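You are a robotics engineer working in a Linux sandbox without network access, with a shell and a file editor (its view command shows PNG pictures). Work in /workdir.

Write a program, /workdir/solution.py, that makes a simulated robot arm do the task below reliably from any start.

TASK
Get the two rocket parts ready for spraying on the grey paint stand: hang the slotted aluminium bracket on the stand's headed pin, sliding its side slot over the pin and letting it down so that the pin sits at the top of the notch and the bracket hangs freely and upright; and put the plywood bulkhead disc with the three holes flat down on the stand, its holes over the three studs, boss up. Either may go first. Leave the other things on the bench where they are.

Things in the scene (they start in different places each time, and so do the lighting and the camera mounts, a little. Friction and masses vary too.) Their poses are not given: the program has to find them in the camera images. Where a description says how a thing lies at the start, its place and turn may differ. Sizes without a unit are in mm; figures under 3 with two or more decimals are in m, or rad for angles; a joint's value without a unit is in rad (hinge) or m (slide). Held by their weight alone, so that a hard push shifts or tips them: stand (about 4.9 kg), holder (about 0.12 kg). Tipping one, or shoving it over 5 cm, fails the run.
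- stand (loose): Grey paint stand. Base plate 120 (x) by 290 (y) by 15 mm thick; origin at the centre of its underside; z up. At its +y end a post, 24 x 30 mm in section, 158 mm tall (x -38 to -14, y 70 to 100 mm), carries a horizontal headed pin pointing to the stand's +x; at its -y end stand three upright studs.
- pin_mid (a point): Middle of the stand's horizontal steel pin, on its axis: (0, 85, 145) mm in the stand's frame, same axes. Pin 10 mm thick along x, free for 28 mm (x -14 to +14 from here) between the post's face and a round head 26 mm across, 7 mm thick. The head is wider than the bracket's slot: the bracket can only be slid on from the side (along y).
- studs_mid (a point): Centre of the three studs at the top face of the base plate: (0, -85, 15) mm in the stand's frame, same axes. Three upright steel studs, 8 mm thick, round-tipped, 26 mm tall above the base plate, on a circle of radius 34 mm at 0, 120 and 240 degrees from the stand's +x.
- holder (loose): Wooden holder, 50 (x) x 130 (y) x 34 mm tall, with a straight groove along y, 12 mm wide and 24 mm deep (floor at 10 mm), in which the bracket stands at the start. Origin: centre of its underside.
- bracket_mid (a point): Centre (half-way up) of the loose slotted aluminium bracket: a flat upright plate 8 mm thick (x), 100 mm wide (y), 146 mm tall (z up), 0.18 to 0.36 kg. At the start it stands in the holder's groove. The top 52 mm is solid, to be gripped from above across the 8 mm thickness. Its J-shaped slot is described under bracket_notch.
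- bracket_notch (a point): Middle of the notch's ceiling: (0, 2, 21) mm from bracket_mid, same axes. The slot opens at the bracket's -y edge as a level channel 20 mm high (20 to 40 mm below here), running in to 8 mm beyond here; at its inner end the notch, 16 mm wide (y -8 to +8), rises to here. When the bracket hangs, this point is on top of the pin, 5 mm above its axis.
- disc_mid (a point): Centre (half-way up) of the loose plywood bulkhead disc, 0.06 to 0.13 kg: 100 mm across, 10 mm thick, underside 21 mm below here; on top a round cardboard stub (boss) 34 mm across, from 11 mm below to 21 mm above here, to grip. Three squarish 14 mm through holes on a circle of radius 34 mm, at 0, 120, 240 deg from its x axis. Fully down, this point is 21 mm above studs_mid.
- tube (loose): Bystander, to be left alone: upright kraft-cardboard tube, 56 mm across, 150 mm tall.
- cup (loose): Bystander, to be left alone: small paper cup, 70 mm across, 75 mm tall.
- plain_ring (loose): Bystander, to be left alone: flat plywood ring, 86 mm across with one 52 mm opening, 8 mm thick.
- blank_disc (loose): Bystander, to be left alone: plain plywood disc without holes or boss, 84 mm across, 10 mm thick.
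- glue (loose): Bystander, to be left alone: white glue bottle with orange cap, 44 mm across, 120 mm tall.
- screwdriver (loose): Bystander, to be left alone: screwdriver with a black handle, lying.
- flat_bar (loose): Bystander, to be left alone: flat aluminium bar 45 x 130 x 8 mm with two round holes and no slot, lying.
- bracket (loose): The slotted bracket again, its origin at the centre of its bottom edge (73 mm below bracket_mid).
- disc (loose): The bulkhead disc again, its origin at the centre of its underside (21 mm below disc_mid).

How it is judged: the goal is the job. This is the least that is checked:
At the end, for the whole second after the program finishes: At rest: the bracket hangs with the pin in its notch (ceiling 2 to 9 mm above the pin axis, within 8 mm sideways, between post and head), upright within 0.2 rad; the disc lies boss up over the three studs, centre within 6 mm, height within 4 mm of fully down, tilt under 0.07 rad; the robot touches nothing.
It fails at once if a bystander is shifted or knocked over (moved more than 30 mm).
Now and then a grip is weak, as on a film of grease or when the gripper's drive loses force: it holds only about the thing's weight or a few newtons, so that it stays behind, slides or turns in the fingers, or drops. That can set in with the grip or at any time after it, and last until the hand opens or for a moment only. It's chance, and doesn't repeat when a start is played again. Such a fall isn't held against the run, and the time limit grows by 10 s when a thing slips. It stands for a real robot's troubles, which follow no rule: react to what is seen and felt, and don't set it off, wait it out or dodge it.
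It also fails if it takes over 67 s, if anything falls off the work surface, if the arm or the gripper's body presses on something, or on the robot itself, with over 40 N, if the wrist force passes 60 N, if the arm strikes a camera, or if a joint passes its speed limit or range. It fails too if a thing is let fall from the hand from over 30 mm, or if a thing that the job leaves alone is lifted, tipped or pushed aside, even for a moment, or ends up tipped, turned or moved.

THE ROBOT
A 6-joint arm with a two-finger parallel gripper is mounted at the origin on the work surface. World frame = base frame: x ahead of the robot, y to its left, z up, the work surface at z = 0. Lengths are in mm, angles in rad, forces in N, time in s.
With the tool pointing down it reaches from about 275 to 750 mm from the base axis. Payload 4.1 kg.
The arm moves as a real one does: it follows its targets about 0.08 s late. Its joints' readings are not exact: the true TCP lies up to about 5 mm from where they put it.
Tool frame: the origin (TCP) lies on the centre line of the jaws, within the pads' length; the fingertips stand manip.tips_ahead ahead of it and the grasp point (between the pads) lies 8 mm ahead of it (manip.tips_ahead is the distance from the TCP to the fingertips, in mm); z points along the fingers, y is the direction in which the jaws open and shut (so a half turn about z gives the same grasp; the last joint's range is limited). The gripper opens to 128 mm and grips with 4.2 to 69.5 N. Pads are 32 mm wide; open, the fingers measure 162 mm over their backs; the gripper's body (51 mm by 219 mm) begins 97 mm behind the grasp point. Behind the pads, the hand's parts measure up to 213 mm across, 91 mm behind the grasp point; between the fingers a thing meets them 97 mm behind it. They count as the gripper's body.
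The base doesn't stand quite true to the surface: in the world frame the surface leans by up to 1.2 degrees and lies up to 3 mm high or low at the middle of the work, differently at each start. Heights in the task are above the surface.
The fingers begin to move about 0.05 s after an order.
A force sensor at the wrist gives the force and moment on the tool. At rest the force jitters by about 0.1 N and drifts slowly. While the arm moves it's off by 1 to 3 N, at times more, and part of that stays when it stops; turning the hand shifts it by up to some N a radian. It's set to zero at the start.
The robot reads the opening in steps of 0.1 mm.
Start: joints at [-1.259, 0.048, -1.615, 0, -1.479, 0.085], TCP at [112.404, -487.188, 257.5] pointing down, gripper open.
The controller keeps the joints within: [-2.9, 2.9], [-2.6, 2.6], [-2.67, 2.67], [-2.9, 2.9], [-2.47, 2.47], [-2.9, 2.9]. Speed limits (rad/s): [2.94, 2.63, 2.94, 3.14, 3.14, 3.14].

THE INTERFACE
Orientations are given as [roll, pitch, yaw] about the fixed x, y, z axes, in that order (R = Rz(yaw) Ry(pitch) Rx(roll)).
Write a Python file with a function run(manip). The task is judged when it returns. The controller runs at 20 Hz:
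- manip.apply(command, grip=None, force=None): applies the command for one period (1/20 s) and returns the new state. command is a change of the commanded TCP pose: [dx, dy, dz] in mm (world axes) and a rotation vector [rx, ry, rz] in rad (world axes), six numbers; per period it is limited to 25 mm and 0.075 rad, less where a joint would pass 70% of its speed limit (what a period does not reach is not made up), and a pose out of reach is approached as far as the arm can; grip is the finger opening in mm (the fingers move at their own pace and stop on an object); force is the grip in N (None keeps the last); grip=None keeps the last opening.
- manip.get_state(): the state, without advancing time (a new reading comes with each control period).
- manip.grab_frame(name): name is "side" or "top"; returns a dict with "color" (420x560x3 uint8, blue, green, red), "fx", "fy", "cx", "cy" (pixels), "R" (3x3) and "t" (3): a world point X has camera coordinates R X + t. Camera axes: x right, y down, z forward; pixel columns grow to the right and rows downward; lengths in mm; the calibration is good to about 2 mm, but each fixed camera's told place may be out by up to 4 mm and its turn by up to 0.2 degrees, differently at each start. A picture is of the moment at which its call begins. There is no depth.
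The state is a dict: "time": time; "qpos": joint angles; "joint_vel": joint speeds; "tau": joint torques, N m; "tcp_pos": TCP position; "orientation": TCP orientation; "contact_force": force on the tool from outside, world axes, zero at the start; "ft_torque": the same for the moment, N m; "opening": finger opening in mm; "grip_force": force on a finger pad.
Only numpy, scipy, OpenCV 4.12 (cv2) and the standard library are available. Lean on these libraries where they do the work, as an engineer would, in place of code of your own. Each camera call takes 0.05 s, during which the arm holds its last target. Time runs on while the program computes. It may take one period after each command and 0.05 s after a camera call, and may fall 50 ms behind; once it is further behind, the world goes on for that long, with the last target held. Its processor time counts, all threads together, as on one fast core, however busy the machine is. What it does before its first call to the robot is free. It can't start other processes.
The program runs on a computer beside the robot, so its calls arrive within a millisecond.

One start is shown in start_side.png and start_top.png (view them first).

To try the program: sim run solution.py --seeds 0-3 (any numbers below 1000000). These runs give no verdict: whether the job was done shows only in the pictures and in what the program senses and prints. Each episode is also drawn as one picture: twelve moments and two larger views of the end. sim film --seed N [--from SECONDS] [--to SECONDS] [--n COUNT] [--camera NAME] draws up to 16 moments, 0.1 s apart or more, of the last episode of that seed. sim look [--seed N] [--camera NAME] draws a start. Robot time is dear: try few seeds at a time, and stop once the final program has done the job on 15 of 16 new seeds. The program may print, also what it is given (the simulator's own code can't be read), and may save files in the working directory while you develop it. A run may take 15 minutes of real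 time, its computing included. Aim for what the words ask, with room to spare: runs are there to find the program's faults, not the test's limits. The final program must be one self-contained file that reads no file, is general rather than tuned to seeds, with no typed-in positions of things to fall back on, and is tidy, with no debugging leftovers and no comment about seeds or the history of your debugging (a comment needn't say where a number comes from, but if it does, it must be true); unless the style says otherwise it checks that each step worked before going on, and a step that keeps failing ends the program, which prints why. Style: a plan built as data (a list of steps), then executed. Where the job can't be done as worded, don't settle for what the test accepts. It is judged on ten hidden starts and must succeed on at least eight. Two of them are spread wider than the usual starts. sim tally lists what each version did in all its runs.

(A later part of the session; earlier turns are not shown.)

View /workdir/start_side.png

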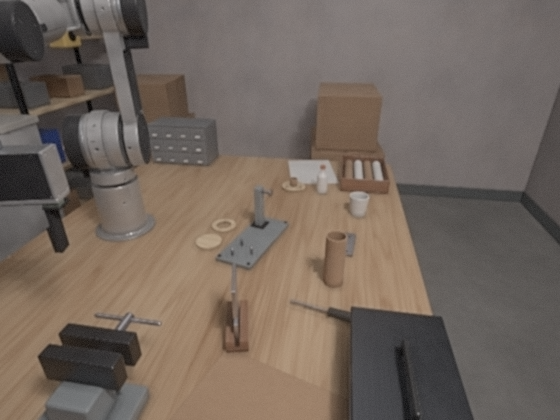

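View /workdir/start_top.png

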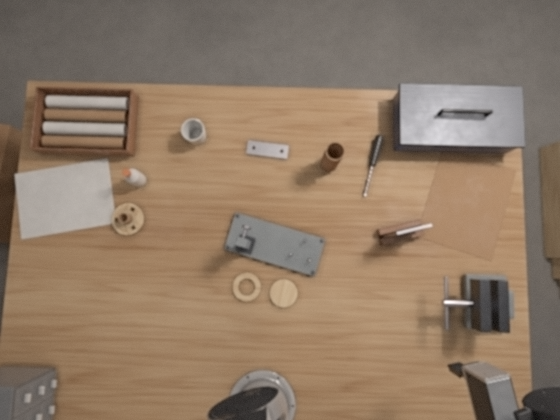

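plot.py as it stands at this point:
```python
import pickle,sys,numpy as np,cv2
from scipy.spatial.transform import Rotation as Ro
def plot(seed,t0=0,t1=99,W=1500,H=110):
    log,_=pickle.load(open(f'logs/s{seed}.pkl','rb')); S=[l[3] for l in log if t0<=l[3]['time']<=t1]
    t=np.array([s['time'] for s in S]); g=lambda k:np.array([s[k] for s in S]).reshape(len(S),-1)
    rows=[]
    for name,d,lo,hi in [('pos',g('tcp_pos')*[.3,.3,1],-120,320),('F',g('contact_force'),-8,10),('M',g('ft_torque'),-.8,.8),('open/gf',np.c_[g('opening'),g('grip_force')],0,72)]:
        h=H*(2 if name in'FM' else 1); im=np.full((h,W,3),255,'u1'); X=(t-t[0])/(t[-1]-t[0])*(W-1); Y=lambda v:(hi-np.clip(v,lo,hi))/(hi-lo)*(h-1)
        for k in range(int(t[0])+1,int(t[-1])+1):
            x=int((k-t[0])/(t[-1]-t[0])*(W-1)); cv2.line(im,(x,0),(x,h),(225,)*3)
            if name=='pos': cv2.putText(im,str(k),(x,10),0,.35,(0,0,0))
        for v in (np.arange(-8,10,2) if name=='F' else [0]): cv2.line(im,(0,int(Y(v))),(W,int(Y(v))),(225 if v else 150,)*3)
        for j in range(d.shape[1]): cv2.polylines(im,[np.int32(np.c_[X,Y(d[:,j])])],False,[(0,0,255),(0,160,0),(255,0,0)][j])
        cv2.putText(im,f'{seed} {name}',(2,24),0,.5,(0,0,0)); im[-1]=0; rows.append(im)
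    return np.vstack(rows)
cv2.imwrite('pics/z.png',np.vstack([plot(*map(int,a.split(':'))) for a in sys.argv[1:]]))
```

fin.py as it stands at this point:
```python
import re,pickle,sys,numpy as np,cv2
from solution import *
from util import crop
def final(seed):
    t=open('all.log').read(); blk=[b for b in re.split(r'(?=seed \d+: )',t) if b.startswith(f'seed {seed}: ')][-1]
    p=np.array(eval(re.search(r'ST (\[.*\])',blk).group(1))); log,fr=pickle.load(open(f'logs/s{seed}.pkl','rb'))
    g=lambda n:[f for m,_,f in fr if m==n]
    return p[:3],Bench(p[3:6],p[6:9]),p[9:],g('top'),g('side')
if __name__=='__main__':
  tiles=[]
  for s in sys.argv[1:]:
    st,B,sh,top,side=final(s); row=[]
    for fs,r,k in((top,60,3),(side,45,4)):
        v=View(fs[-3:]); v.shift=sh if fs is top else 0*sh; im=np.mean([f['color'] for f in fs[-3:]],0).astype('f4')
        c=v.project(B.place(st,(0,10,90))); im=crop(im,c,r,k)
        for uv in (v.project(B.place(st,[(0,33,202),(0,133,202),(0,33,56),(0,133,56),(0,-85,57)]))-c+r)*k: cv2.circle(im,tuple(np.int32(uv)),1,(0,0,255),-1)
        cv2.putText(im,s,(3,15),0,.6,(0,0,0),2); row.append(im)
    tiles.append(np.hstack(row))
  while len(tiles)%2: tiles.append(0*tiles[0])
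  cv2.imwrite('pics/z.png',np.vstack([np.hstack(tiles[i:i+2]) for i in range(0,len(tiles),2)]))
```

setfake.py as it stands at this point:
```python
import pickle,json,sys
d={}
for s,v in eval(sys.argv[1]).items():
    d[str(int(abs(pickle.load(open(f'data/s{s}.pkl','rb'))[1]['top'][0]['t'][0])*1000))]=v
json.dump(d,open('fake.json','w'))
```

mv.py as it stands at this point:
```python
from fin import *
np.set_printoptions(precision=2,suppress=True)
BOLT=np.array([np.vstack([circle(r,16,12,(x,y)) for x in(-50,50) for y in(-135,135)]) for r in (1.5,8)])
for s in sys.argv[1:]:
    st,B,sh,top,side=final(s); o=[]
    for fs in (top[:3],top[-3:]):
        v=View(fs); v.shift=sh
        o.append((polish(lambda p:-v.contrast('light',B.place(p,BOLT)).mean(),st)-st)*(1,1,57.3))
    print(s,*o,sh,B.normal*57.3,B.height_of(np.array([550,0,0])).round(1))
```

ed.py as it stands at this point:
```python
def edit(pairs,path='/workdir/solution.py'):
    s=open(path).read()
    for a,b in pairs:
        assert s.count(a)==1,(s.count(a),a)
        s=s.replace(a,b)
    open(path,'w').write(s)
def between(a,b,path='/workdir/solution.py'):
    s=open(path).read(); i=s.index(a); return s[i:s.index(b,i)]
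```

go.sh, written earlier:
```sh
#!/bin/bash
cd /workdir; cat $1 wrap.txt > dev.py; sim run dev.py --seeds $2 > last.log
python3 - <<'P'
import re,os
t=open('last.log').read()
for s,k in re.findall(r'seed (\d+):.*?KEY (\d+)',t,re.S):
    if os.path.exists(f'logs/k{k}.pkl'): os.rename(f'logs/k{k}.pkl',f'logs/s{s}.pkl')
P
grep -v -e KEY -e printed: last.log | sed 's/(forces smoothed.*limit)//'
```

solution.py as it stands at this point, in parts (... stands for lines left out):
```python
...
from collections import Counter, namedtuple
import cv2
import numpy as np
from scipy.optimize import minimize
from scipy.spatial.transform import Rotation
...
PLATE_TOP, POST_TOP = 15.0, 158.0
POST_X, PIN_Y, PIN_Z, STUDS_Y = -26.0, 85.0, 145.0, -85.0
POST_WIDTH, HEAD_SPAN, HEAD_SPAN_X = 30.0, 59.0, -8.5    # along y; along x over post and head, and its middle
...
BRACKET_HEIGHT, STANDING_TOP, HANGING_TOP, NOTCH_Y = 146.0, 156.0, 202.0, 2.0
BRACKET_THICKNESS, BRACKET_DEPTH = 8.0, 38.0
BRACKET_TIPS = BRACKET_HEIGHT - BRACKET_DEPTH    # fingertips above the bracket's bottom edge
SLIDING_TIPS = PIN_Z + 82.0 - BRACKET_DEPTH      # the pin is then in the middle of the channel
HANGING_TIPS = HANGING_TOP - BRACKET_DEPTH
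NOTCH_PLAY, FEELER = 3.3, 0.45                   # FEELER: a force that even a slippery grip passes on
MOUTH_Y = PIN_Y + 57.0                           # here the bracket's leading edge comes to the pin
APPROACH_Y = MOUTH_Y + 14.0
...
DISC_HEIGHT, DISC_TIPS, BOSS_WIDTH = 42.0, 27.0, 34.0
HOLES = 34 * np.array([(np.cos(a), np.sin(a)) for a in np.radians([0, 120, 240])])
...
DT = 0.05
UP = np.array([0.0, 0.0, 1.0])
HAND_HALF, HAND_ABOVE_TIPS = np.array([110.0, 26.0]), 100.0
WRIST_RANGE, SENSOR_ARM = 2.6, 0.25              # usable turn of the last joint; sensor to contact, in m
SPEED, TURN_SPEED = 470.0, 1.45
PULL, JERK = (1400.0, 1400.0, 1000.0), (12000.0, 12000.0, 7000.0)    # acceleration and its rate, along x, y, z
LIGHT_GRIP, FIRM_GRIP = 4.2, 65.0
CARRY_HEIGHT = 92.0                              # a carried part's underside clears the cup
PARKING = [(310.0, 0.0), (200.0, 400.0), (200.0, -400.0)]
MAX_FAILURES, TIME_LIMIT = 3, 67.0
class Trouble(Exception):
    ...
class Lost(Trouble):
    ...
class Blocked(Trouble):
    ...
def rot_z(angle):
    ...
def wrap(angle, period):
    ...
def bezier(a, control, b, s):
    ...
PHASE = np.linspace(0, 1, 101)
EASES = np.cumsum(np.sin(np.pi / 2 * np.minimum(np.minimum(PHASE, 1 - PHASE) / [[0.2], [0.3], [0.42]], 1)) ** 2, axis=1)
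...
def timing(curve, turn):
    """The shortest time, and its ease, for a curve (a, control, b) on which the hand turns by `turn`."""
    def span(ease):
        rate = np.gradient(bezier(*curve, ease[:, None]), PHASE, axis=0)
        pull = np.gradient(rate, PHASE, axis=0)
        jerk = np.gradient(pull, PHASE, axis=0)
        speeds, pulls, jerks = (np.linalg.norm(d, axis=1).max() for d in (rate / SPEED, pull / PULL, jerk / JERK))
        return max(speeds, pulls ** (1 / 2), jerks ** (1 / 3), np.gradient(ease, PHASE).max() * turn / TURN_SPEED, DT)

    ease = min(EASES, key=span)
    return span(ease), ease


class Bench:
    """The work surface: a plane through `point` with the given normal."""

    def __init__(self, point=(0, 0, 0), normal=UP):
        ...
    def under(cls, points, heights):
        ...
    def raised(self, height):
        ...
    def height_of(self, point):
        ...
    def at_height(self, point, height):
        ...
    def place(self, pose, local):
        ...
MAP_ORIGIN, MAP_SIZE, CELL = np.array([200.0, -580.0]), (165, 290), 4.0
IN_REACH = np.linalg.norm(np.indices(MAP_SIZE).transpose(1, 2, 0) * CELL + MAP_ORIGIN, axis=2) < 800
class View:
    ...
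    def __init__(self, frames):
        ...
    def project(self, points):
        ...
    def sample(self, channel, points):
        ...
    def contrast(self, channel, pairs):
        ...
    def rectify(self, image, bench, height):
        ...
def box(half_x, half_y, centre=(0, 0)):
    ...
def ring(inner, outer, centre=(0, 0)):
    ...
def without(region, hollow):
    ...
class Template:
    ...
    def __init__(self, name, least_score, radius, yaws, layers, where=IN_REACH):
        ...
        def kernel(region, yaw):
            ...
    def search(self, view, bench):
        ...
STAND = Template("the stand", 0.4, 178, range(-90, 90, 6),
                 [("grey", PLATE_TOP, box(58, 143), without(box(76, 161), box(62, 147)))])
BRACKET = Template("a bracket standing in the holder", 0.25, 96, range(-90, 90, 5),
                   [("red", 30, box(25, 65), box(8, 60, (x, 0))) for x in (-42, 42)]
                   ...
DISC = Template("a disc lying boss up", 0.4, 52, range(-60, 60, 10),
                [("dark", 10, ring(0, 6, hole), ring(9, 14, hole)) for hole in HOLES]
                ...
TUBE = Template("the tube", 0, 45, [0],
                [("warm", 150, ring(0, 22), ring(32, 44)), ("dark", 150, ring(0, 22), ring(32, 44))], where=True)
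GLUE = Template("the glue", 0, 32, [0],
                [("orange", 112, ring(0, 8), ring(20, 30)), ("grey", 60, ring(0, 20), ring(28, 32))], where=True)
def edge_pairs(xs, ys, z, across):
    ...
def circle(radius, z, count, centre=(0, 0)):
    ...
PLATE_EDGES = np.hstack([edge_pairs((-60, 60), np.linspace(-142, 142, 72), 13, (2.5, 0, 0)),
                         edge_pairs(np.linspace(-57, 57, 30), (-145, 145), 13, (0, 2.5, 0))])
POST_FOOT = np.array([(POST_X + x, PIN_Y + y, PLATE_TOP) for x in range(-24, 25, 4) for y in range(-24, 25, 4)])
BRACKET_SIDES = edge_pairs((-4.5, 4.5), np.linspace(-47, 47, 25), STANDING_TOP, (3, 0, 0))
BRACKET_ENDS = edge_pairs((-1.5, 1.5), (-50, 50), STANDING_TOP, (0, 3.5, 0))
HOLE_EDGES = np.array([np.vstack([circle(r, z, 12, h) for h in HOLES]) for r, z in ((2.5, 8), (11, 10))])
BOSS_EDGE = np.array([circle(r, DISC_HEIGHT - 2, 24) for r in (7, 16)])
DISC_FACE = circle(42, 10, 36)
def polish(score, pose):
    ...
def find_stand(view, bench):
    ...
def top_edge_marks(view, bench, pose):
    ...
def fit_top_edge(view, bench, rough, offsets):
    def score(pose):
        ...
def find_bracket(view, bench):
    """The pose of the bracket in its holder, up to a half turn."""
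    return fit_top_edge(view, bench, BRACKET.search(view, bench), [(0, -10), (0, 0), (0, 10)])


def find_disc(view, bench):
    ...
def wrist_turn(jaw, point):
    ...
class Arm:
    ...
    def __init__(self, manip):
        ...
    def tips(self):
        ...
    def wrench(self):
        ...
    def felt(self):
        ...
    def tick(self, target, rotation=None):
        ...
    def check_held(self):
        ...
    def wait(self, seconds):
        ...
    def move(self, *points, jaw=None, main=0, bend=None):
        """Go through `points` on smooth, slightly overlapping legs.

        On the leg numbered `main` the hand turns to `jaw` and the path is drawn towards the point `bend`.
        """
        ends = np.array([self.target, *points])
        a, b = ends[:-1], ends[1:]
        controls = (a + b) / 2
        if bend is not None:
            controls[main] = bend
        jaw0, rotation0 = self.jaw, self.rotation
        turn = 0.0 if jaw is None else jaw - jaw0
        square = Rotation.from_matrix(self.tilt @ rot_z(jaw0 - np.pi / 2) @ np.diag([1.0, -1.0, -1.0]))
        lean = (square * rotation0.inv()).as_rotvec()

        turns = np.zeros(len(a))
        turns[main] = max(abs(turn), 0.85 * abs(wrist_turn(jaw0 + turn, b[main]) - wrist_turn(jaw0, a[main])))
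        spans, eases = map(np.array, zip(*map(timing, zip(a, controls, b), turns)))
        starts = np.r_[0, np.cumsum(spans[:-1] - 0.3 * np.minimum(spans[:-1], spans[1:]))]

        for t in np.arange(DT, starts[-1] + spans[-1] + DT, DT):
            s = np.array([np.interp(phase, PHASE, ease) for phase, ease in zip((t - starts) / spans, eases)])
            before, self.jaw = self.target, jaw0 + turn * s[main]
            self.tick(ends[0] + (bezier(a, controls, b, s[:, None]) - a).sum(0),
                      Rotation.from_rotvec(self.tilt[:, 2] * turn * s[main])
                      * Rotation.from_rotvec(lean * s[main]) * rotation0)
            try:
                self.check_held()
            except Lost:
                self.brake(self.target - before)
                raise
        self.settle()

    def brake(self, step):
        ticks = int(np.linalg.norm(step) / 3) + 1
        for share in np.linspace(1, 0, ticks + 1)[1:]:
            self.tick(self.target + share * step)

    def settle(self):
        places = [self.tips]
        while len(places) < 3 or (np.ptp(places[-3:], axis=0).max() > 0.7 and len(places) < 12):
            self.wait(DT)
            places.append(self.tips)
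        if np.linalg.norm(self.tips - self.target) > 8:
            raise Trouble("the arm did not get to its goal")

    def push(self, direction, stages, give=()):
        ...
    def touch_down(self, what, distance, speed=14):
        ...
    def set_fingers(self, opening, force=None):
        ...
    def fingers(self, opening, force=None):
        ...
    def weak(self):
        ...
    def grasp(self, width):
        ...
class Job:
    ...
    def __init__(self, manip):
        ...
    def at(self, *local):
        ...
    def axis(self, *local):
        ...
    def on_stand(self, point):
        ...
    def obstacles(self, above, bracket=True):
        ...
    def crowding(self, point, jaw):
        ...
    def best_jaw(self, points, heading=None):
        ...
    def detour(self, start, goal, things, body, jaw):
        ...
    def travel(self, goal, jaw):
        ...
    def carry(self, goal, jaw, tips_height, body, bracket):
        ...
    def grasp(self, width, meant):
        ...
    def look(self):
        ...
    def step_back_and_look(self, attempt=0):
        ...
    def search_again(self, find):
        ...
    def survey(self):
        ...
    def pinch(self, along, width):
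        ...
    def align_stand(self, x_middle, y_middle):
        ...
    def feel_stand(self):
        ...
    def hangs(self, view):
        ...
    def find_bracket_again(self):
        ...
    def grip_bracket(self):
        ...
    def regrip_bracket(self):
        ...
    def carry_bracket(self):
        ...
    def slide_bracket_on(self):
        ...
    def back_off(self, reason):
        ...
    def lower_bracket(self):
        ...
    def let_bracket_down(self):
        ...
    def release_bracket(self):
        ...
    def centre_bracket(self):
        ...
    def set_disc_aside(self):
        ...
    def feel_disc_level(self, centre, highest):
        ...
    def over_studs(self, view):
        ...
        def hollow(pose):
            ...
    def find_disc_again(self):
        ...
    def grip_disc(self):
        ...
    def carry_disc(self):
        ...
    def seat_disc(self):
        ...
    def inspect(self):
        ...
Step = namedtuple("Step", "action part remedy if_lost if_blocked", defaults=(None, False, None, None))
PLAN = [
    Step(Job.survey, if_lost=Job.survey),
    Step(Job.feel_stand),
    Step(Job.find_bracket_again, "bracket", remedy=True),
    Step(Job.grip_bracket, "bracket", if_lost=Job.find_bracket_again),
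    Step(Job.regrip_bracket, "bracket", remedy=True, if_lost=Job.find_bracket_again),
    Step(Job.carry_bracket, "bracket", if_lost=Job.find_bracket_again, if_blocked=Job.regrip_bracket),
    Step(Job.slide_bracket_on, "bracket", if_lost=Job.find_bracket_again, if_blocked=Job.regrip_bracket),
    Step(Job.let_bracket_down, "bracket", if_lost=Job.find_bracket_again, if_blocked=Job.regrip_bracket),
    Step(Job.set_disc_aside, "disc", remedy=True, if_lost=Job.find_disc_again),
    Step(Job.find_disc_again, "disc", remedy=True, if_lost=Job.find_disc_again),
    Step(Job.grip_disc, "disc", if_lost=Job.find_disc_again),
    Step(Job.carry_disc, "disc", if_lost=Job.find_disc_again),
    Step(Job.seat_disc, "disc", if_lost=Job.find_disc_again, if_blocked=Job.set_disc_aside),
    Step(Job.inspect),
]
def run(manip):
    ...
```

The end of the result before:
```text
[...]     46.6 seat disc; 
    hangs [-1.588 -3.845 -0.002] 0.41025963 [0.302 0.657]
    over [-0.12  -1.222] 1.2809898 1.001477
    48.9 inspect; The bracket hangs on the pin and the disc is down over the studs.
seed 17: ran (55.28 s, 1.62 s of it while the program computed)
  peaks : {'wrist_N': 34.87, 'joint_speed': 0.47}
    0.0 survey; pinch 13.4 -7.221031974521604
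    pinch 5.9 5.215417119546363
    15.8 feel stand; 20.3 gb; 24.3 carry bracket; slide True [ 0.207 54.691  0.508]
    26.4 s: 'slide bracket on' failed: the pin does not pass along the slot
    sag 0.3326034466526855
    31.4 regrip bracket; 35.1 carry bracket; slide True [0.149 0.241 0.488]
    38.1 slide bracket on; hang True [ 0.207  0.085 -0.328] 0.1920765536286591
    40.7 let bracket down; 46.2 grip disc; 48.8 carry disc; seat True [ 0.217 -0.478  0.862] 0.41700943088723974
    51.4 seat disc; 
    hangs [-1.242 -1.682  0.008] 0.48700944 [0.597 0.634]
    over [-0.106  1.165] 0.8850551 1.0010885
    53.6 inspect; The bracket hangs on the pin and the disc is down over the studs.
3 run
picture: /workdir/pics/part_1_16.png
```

```bash
cd /workdir; python3 plot.py 15:20:32; sim film --seed 15 --from 22 --to 28 --n 12; cp $(ls -t pics/part*15.png|head -1) pics/f.png
```

View /workdir/pics/z.png

View /workdir/pics/f.png

```text
picture: /workdir/pics/part_2_15.png
```

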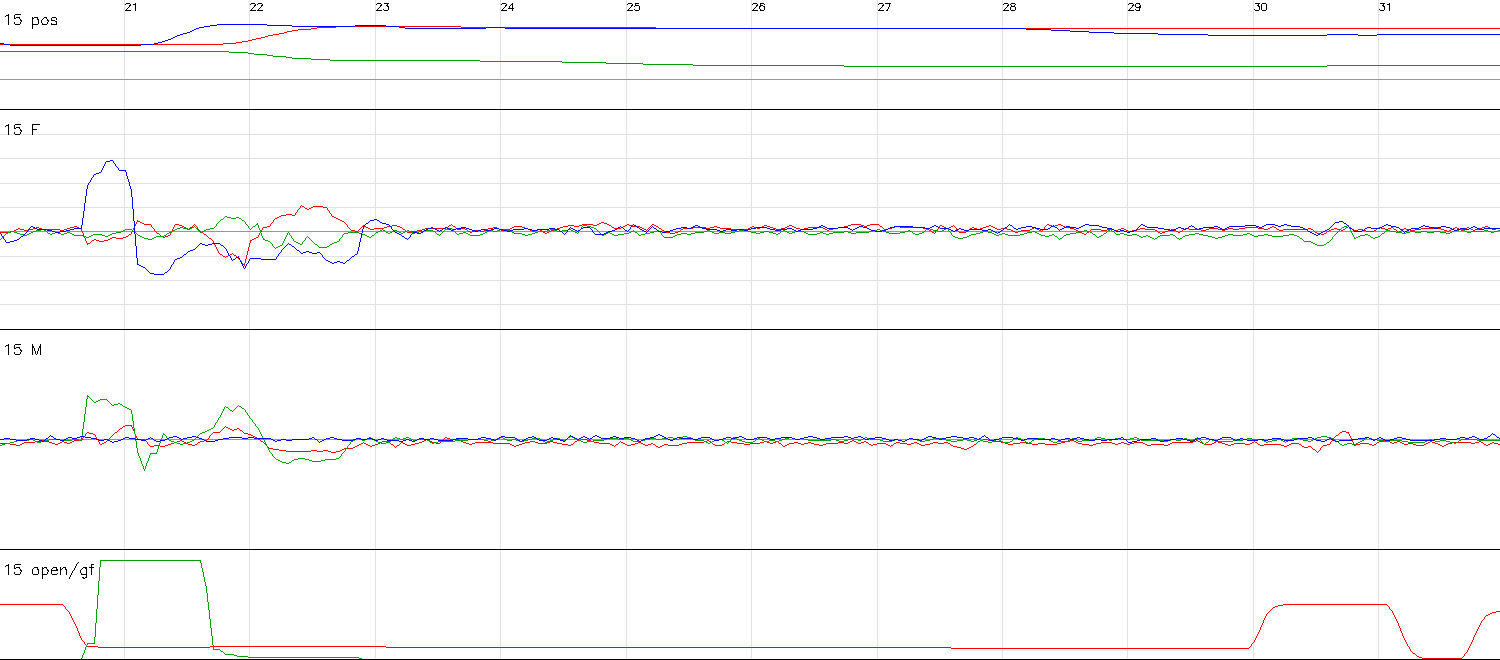

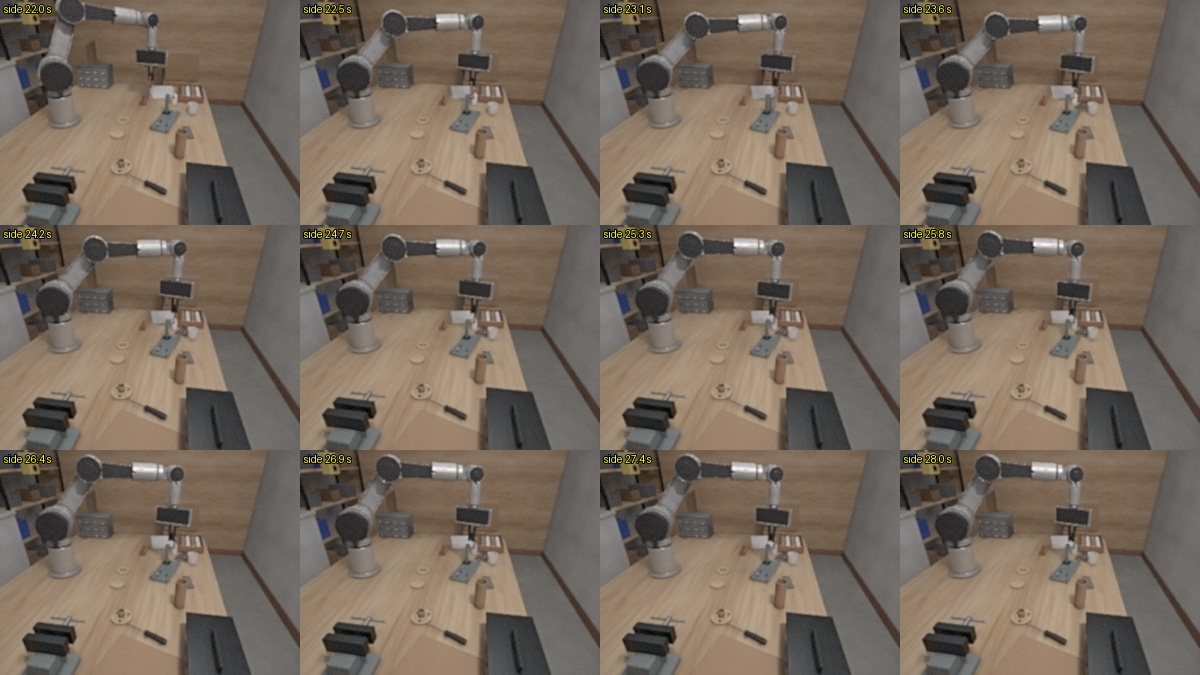

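```bash
cd /workdir; python3 - <<'E'
s=open('wrap.txt').read()
s=s.replace("    try: _run(M())\n    except Exception: print(_tb.format_exc())","""    _cd=Job.carry_disc
    def cd(job):
        if [0,1,0,0] in FAKE.get(str(int(abs(frames[0][2]['t'][0])*1000)),[]) and not G.get('cd'): job.turn+=.4; G['cd']=1
        _cd(job)
    PLAN[11]=PLAN[11]._replace(action=cd)
    try: _run(M())
    except Exception: print(_tb.format_exc())
    if manip.get_state()['time']<62:
        for _ in range(12): M().grab_frame('top')""")
open('wrap.txt','w').write(s)
E
cat > sw.py <<'E'
from fin import *
np.set_printoptions(precision=1,suppress=True,linewidth=200)
for s in sys.argv[1:]:
    st,B,sh,top,side=final(s); L=B.raised(46); e=np.r_[B.place(st,(0,83,46))[:2],st[2]]; o=[]
    for f in top[-12:]:
        v=View([f]); v.shift=sh; p=fit_top_edge(v,L,e,[(-4,0),(4,0)]); o.append((rot_z(-p[2])@(p-e))[1])
    print(s,np.array(o))
E
python3 setfake.py "{18:[(1,1.2,.75,0.8)],16:[(1,4.0,9,1.0)],19:[(0,1,0,0)]}"; ./go.sh solution.py 18-19; ./go.sh solution.py 16 | tail -5; python3 sw.py 16 18 19; python3 mv.py 16 18 19
```

```text
seed 18: ran (44.58 s, 3.38 s of it while the program computed)
  peaks : {'wrist_N': 23.15, 'joint_speed': 0.78}
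    0.0 survey; pinch 4.8 -7.222425954011397
    pinch 1.4 -7.784590157832468
    16.4 feel stand; 20.5 gb; 22.5 s: 'carry bracket' failed: the part has left the fingers
    hangs [ 17.182 -16.753   0.061] 0.0003443633 [0.12 0.  ]
    24.7 find bracket again; 29.1 s: 'gb' failed: the fingers closed to 0.4 mm, not to 8
    hangs [  8.168 -17.425   0.223] 0.07083189 [0.294 0.   ]
    32.0 find bracket again; 35.9 s: 'gb' failed: the fingers closed to 0.4 mm, not to 8
    hangs [  8.475 -19.35    0.199] 0.060942702 [0.268 0.   ]
    38.8 find bracket again; 42.7 s: 'gb' failed: the fingers closed to 0.4 mm, not to 8
    Giving up: the job is not done.
seed 19: ran (59.7 s, 1.7 s of it while the program computed)
  peaks : {'wrist_N': 35.27, 'joint_speed': 0.47}
    0.0 survey; pinch 13.4 -7.435457647518017
    pinch 1.3 -7.081925844465097
    15.9 feel stand; 20.0 gb; 21.8 carry bracket; slide True [ 0.002 -4.082  0.013]
    25.3 slide bracket on; hang True [ 0.015 -3.688 -0.662] 1.3440342186639098
    27.8 let bracket down; 33.6 s: the grip is weak
    34.2 grip disc; 37.1 cd; seat True [-0.012 -0.077 27.669] -0.029495022126871797
    37.8 s: 'seat disc' failed: the holes do not meet the studs
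    41.8 set disc aside; over [-2.033  3.78 ] 0.006210824 0.0
    disc again [ 384.887 -410.032   -0.023] 0.0 29.01335561506648 -408.34845607552774
    44.7 find disc again; 50.0 grip disc; 52.9 cd; seat True [ 0.221 -0.001  2.317] -0.07000055105227494
    55.4 seat disc; 
    hangs [-1.472 -1.965  0.012] 0.5169254 [0.369 0.647]
    over [ 0.709 -2.707] 1.0254139 1.0025468
    57.5 inspect; The bracket hangs on the pin and the disc is down over the studs.
    WEAK 33.57 33.57 1
2 run
    hangs [-1.624  2.351  0.019] 0.35469306 [0.317 0.549]
    over [ 0.061 -1.507] 1.257998 1.0016242
    48.4 inspect; The bracket hangs on the pin and the disc is down over the studs.
    WEAK 39.53 39.53 1
1 run
16 [2.6 2.4 2.4 2.4 2.4 2.4 2.8 2.6 2.1 2.3 2.5 2.5]
16 [ 0.95 -0.14  0.27] [ 0.69 -0.14  0.55] [ 0.56  1.97 -0.02] [ 0.54  0.5  57.3 ] 0.5
Traceback (most recent call last):
  File "/workdir/sw.py", line 4, in <module>
    st,B,sh,top,side=final(s); L=B.raised(46); e=np.r_[B.place(st,(0,83,46))[:2],st[2]]; o=[]
                     ~~~~~^^^
  File "/workdir/fin.py", line 6, in final
    p=np.array(eval(re.search(r'ST (\[.*\])',blk).group(1))); log,fr=pickle.load(open(f'logs/s{seed}.pkl','rb'))
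                    ^^^^^^^^^^^^^^^^^^^^^^^^^^^^^^^^^^^
AttributeError: 'NoneType' object has no attribute 'group'
Traceback (most recent call last):
  File "/workdir/mv.py", line 5, in <module>
    st,B,sh,top,side=final(s); o=[]
                     ~~~~~^^^
  File "/workdir/fin.py", line 6, in final
    p=np.array(eval(re.search(r'ST (\[.*\])',blk).group(1))); log,fr=pickle.load(open(f'logs/s{seed}.pkl','rb'))
                    ^^^^^^^^^^^^^^^^^^^^^^^^^^^^^^^^^^^
AttributeError: 'NoneType' object has no attribute 'group'
```

```bash
cd /workdir; python3 - <<'E'
from fin import *
np.set_printoptions(precision=2,suppress=True,linewidth=200)
log,fr=pickle.load(open('logs/s18.pkl','rb'))
v=np.array([l[3]['joint_vel'] for l in log])/[2.94,2.63,2.94,3.14,3.14,3.14]
for i in np.where(abs(v).max(1)>.6)[0]: s=log[i][3]; print(round(s['time'],2),s['tcp_pos'],log[i][0],v[i])
def m(v,B):
    try: p=find_bracket(v,B)
    except Lost: return None
    s,e=top_edge_marks(v,B,p); return round(float(s.reshape(2,-1).min(0).mean()),2),round(float(s.mean()),2)
print([m(View(pickle.load(open(f'data/s{i}.pkl','rb'))[1]['top'][:3]),Bench()) for i in range(24)])
print(m(View([f for n,_,f in fr if n=='top'][3:6]),Bench()),[m(View(final(s)[3][-3:]),Bench()) for s in (4,5,6,7,8,9,10,11,12,16,17,19)])
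E
```

```text
27.43 [746.57 136.11 214.74] [10.4   3.23 -1.03 -0.   -0.    0.05] [ 0.01  0.45  0.6   0.   -0.19 -0.39]
27.48 [758.72 139.85 213.2 ] [ 8.05  2.5  -0.81 -0.   -0.    0.04] [ 0.01  0.44  0.6   0.   -0.19 -0.33]
30.43 [763.33 140.57 204.09] [-15.23  -4.74   1.51   0.     0.     0.  ] [-0.01 -0.49 -0.72  0.    0.22 -0.01]
30.48 [746.86 135.66 203.9 ] [-17.86  -5.55   1.76  -0.     0.    -0.  ] [-0.01 -0.56 -0.77 -0.    0.21 -0.01]
30.52 [727.74 129.94 206.4 ] [-19.73  -6.14   1.95   0.     0.     0.  ] [-0.01 -0.59 -0.76 -0.    0.21 -0.01]
30.57 [707.52 123.79 210.88] [-20.65  -6.42   2.04   0.     0.     0.  ] [-0.01 -0.6  -0.73  0.    0.19 -0.01]
30.62 [686.75 117.39 216.08] [-20.77  -6.46   2.05   0.     0.     0.  ] [-0.01 -0.58 -0.68 -0.    0.17 -0.01]
30.68 [665.68 110.89 221.  ] [-20.77  -6.46   2.05   0.     0.     0.  ] [-0.02 -0.55 -0.62 -0.    0.14 -0.01]
34.04 [682.61 117.34 219.86] [20.1   6.29 -1.99 -0.   -0.    0.  ] [ 0.02  0.53  0.65  0.   -0.17  0.01]
34.09 [702.84 123.68 218.03] [18.49  5.78 -1.83 -0.   -0.    0.  ] [ 0.01  0.55  0.69  0.   -0.19  0.01]
34.14 [722.24 129.72 216.04] [16.06  5.02 -1.59 -0.   -0.    0.  ] [ 0.01  0.55  0.72 -0.   -0.2   0.01]
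34.19 [739.76 135.19 213.77] [13.06  4.08 -1.29 -0.   -0.    0.  ] [ 0.01  0.54  0.72  0.   -0.22  0.  ]
34.24 [754.7  139.82 211.31] [ 9.78  3.06 -0.99 -0.   -0.    0.  ] [ 0.01  0.51  0.7  -0.   -0.22  0.  ]
34.29 [766.86 143.59 208.76] [ 6.57  2.05 -1.1  -0.   -0.    0.  ] [ 0.01  0.46  0.63 -0.   -0.2   0.  ]
37.19 [763.48 141.36 204.35] [-15.22  -4.76   1.5    0.     0.     0.  ] [-0.01 -0.49 -0.72 -0.    0.22 -0.01]
37.24 [747.02 136.4  204.2 ] [-17.85  -5.58   1.76   0.     0.     0.  ] [-0.01 -0.56 -0.77 -0.    0.21 -0.01]
37.29 [727.91 130.65 206.69] [-19.72  -6.17   1.95   0.     0.     0.  ] [-0.01 -0.59 -0.76 -0.    0.2  -0.01]
37.34 [707.75 124.51 211.2 ] [-20.64  -6.46   2.04   0.     0.     0.  ] [-0.01 -0.6  -0.73  0.    0.19 -0.01]
37.39 [687.06 118.09 216.43] [-20.77  -6.5    2.05   0.     0.     0.  ] [-0.01 -0.58 -0.68 -0.    0.17 -0.01]
37.44 [666.03 111.51 221.35] [-20.77  -6.5    2.05   0.     0.     0.  ] [-0.02 -0.55 -0.62 -0.    0.14 -0.02]
40.83 [682.7  116.95 219.94] [20.08  6.26 -1.99  0.    0.   -0.  ] [ 0.01  0.53  0.65  0.   -0.17  0.02]
40.88 [702.93 123.28 218.12] [18.47  5.76 -1.83  0.    0.   -0.  ] [ 0.01  0.55  0.69  0.   -0.19  0.02]
40.93 [722.33 129.32 216.15] [16.03  5.   -1.59  0.    0.   -0.  ] [ 0.01  0.55  0.72  0.   -0.2   0.01]
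40.98 [739.85 134.74 213.87] [13.02  4.06 -1.29  0.    0.   -0.  ] [ 0.01  0.54  0.72  0.   -0.22  0.01]
41.03 [754.78 139.36 211.43] [ 9.74  3.04 -0.98  0.    0.   -0.  ] [ 0.01  0.51  0.69 -0.   -0.22  0.01]
41.08 [766.95 143.09 208.84] [ 6.53  2.04 -1.11  0.    0.   -0.  ] [ 0.01  0.46  0.63 -0.   -0.2   0.01]
[(0.88, 0.9), (0.81, 0.84), (0.54, 0.62), (0.71, 0.76), (0.67, 0.72), (0.66, 0.76), (0.77, 0.8), (0.7, 0.75), (0.7, 0.77), (0.35, 0.55), (0.85, 0.88), (0.56, 0.63), (0.81, 0.84), (0.71, 0.74), (0.79, 0.85), (0.65, 0.74), (0.85, 0.88), (0.82, 0.84), (0.69, 0.73), (0.78, 0.8), (0.82, 0.85), (0.75, 0.79), (0.27, 0.53), (0.66, 0.76)]
(0.02, 0.1) [None, (0.36, 0.41), None, (0.02, 0.42), None, None, None, None, None, None, None, None]
```

```bash
cd /workdir; python3 - <<'E'
from ed import *
edit([
("""    return fit_top_edge(view, bench, BRACKET.search(view, bench), [(0, -10), (0, 0), (0, 10)])
""","""    pose = fit_top_edge(view, bench, BRACKET.search(view, bench), [(0, -10), (0, 0), (0, 10)])
    if top_edge_marks(view, bench, pose)[0].mean() < 0.25:
        raise Lost(f"{BRACKET.name} is not to be seen")
    return pose
"""),
(between("        rate = np.gradient(bezier(*curve","\n\n    ease = min"),'''        path = bezier(*curve, ease[:, None])
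        rate = np.gradient(path, PHASE, axis=0)
        pull = np.gradient(rate, PHASE, axis=0)
        jerk = np.gradient(pull, PHASE, axis=0)
        speeds, pulls, jerks = (np.linalg.norm(d, axis=1).max() for d in (rate / SPEED, pull / PULL, jerk / JERK))
        reach = np.linalg.norm(path[:, :2], axis=1)
        stretch = abs(np.gradient(reach, PHASE) + 0.3 * rate[:, 2])    # the elbow is slow to follow near full reach
        return max(speeds, pulls ** (1 / 2), jerks ** (1 / 3), np.gradient(ease, PHASE).max() * turn / TURN_SPEED,
                   (stretch / np.maximum(3 * (805 - reach), 100)).max(), DT)'''),
("""        if np.linalg.norm(self.tips - self.target) > 8:
            raise Trouble("the arm did not get to its goal")
""","""        return np.linalg.norm(self.tips - self.target) < 4
"""),
("""                raise
        self.settle()
""","""                raise
        if not self.settle():
            self.make_up()

    def make_up(self):
        \"\"\"Add the part of a move that the controller has dropped, unless something is in the way.\"\"\"
        goal, self.target = self.target, self.tips
        if np.linalg.norm(self.wrench[0]) < 8 and np.linalg.norm(goal - self.target) < 30:
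            for point in np.linspace(self.target, goal, 15)[1:]:
                self.tick(point)
            if self.settle():
                return
        raise Trouble("the arm did not get to its goal")
"""),
("    def settle(self):\n","    def settle(self):\n        \"\"\"Wait for the hand to stand still; returns whether it is at its target.\"\"\"\n"),
])
s=open('wrap.txt').read()
s=s.replace("        _gb(job)\n","""        global STANDING_TOP
        up=16*([0,2,0,0] in FAKE.get(str(int(abs(frames[0][2]['t'][0])*1000)),[]))
        STANDING_TOP+=up; _gb(job); STANDING_TOP-=up
""")
open('wrap.txt','w').write(s)
E
python3 setfake.py "{20:[(0,2,0,0)],21:[(1,0.25,.3,-3)],23:[(2,3.3,9,0.35)]}"; ./go.sh solution.py 20-23; python3 sw.py 20 21 22 23; python3 mv.py 20 21 22 23
```

```text
seed 20: ran (52.78 s, 1.52 s of it while the program computed)
  peaks : {'wrist_N': 21.25, 'joint_speed': 0.55}
    0.0 survey; pinch 6.4 6.128089834032423
    pinch 1.4 -7.982861224331041
    16.1 feel stand; 20.6 gb; 22.9 carry bracket; slide True [ 0.193 60.316  0.528]
    24.6 s: 'slide bracket on' failed: the pin does not pass along the slot
    sag 16.529709775473595
    29.2 regrip bracket; 31.8 carry bracket; slide True [0.12  0.627 0.465]
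    34.8 slide bracket on; hang True [ 0.183  0.718 -0.39 ] 0.7071836477070977
    37.3 let bracket down; 42.8 grip disc; 45.3 cd; seat True [ 0.15  -0.384  0.31 ] 0.3364928034374832
    48.0 seat disc; 
    hangs [-1.548  0.779 -0.001] 0.5285862 [0.247 0.931]
    over [-0.444 -3.162] 1.0287826 0.99280715
    50.6 inspect; The bracket hangs on the pin and the disc is down over the studs.
seed 21: ran (53.95 s, 1.5 s of it while the program computed)
  peaks : {'wrist_N': 32.25, 'joint_speed': 0.47}
    0.0 survey; pinch 6.8 -7.868031866850277
    pinch 0.2 0.026304189784784087
    15.6 feel stand; 19.9 gb; 21.9 carry bracket; slide True [ 0.555 56.528  0.627]
    23.8 s: 'slide bracket on' failed: the pin does not pass along the slot
    sag 31.04094483459686
    27.9 s: the grip is weak
    28.6 regrip bracket; 31.0 carry bracket; slide True [ 0.311 -3.077  0.504]
    34.3 slide bracket on; hang True [ 0.267 -2.913 -0.359] 1.153178270107323
    36.9 let bracket down; 42.0 grip disc; 44.4 cd; seat True [ 0.388 -0.235  7.358] 0.34539534465817623
    felt gap -0.7017772296918139
    49.6 seat disc; 
    hangs [-0.342 -1.602  0.011] 0.38253686 [0.238 0.649]
    over [ 2.727 -1.656] 0.98028547 1.0000699
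    51.8 inspect; The bracket hangs on the pin and the disc is down over the studs.
    WEAK 42.35 42.4 2
seed 22: ran (43.9 s, 1.5 s of it while the program computed)
  peaks : {'wrist_N': 25.36, 'joint_speed': 0.48}
    0.0 survey; pinch 0.1 1.9440818345568243
    pinch 4.4 6.615767976407739
    16.4 feel stand; 20.9 gb; 23.2 carry bracket; slide True [-0.072 -1.779  0.115]
    26.4 slide bracket on; hang True [ 0.021 -1.463  0.004] 1.4871734073126688
    28.9 let bracket down; 34.2 grip disc; 36.7 cd; seat True [-0.027 -0.016  0.195] 0.11124078249899885
    39.4 seat disc; 
    hangs [ 0.483 -0.157  0.004] 0.46493244 [0.415 0.675]
    over [2.485 0.272] 1.6245117 1.0002564
    41.7 inspect; The bracket hangs on the pin and the disc is down over the studs.
seed 23: ran (53.81 s, 1.51 s of it while the program computed)
  peaks : {'wrist_N': 21.83, 'joint_speed': 0.52}
    0.0 survey; pinch 6.4 4.983722194807836
    pinch 1.3 -6.784191968646843
    16.2 feel stand; 20.7 gb; 24.9 carry bracket; slide True [0.376 8.991 0.848]
    27.2 slide bracket on; hang True [ 0.561  9.653 25.674] 1.341051256837288
    hang True [ 0.12  -2.08   5.677] 1.341051256837288
    walls [np.float64(2.615318866407108), np.float64(-4.01488950168654)]
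    37.8 let bracket down; 43.0 grip disc; 46.2 cd; seat True [ 0.469 -0.512 -2.841] 0.4549290548732754
    49.2 seat disc; 
    hangs [ 0.089 -2.286 -0.006] 0.6503737 [0.608 0.587]
    over [ 1.094 -1.184] 1.3741688 0.9914097
    51.6 inspect; The bracket hangs on the pin and the disc is down over the studs.
    WEAK 21.11 21.16 2
4 run
20 [0.8 0.9 0.8 0.7 0.6 0.8 0.7 0.6 0.9 0.7 0.6 0.9]
21 [-1.5 -1.7 -1.6 -1.7 -1.7 -1.7 -1.5 -1.4 -1.7 -1.4 -1.7 -1.7]
22 [-0.1 -0.2 -0.1 -0.2 -0.1 -0.1 -0.1  0.1 -0.3  0.  -0.3 -0. ]
23 [-2.2 -2.1 -2.4 -2.3 -2.3 -2.2 -2.3 -2.2 -2.2 -2.2 -2.3 -2.4]
20 [ 1.08 -0.4   0.42] [ 1.59 -0.81  0.05] [-2.01  2.02 -0.04] [-0.38  0.7  57.29] 2.5
21 [-0.16 -0.5  -0.  ] [-0.1  -0.66  0.02] [-3.78 -5.89  0.14] [ 1.31  0.51 57.28] 1.4
22 [1.35 0.3  0.13] [1.32 0.04 0.25] [ 1.19  0.76 -0.02] [ 0.71  0.38 57.29] 4.6
23 [0.77 1.48 0.22] [ 1.85  1.3  -0.1 ] [-1.23  2.2  -0.03] [-0.09  0.74 57.3 ] 0.4
```

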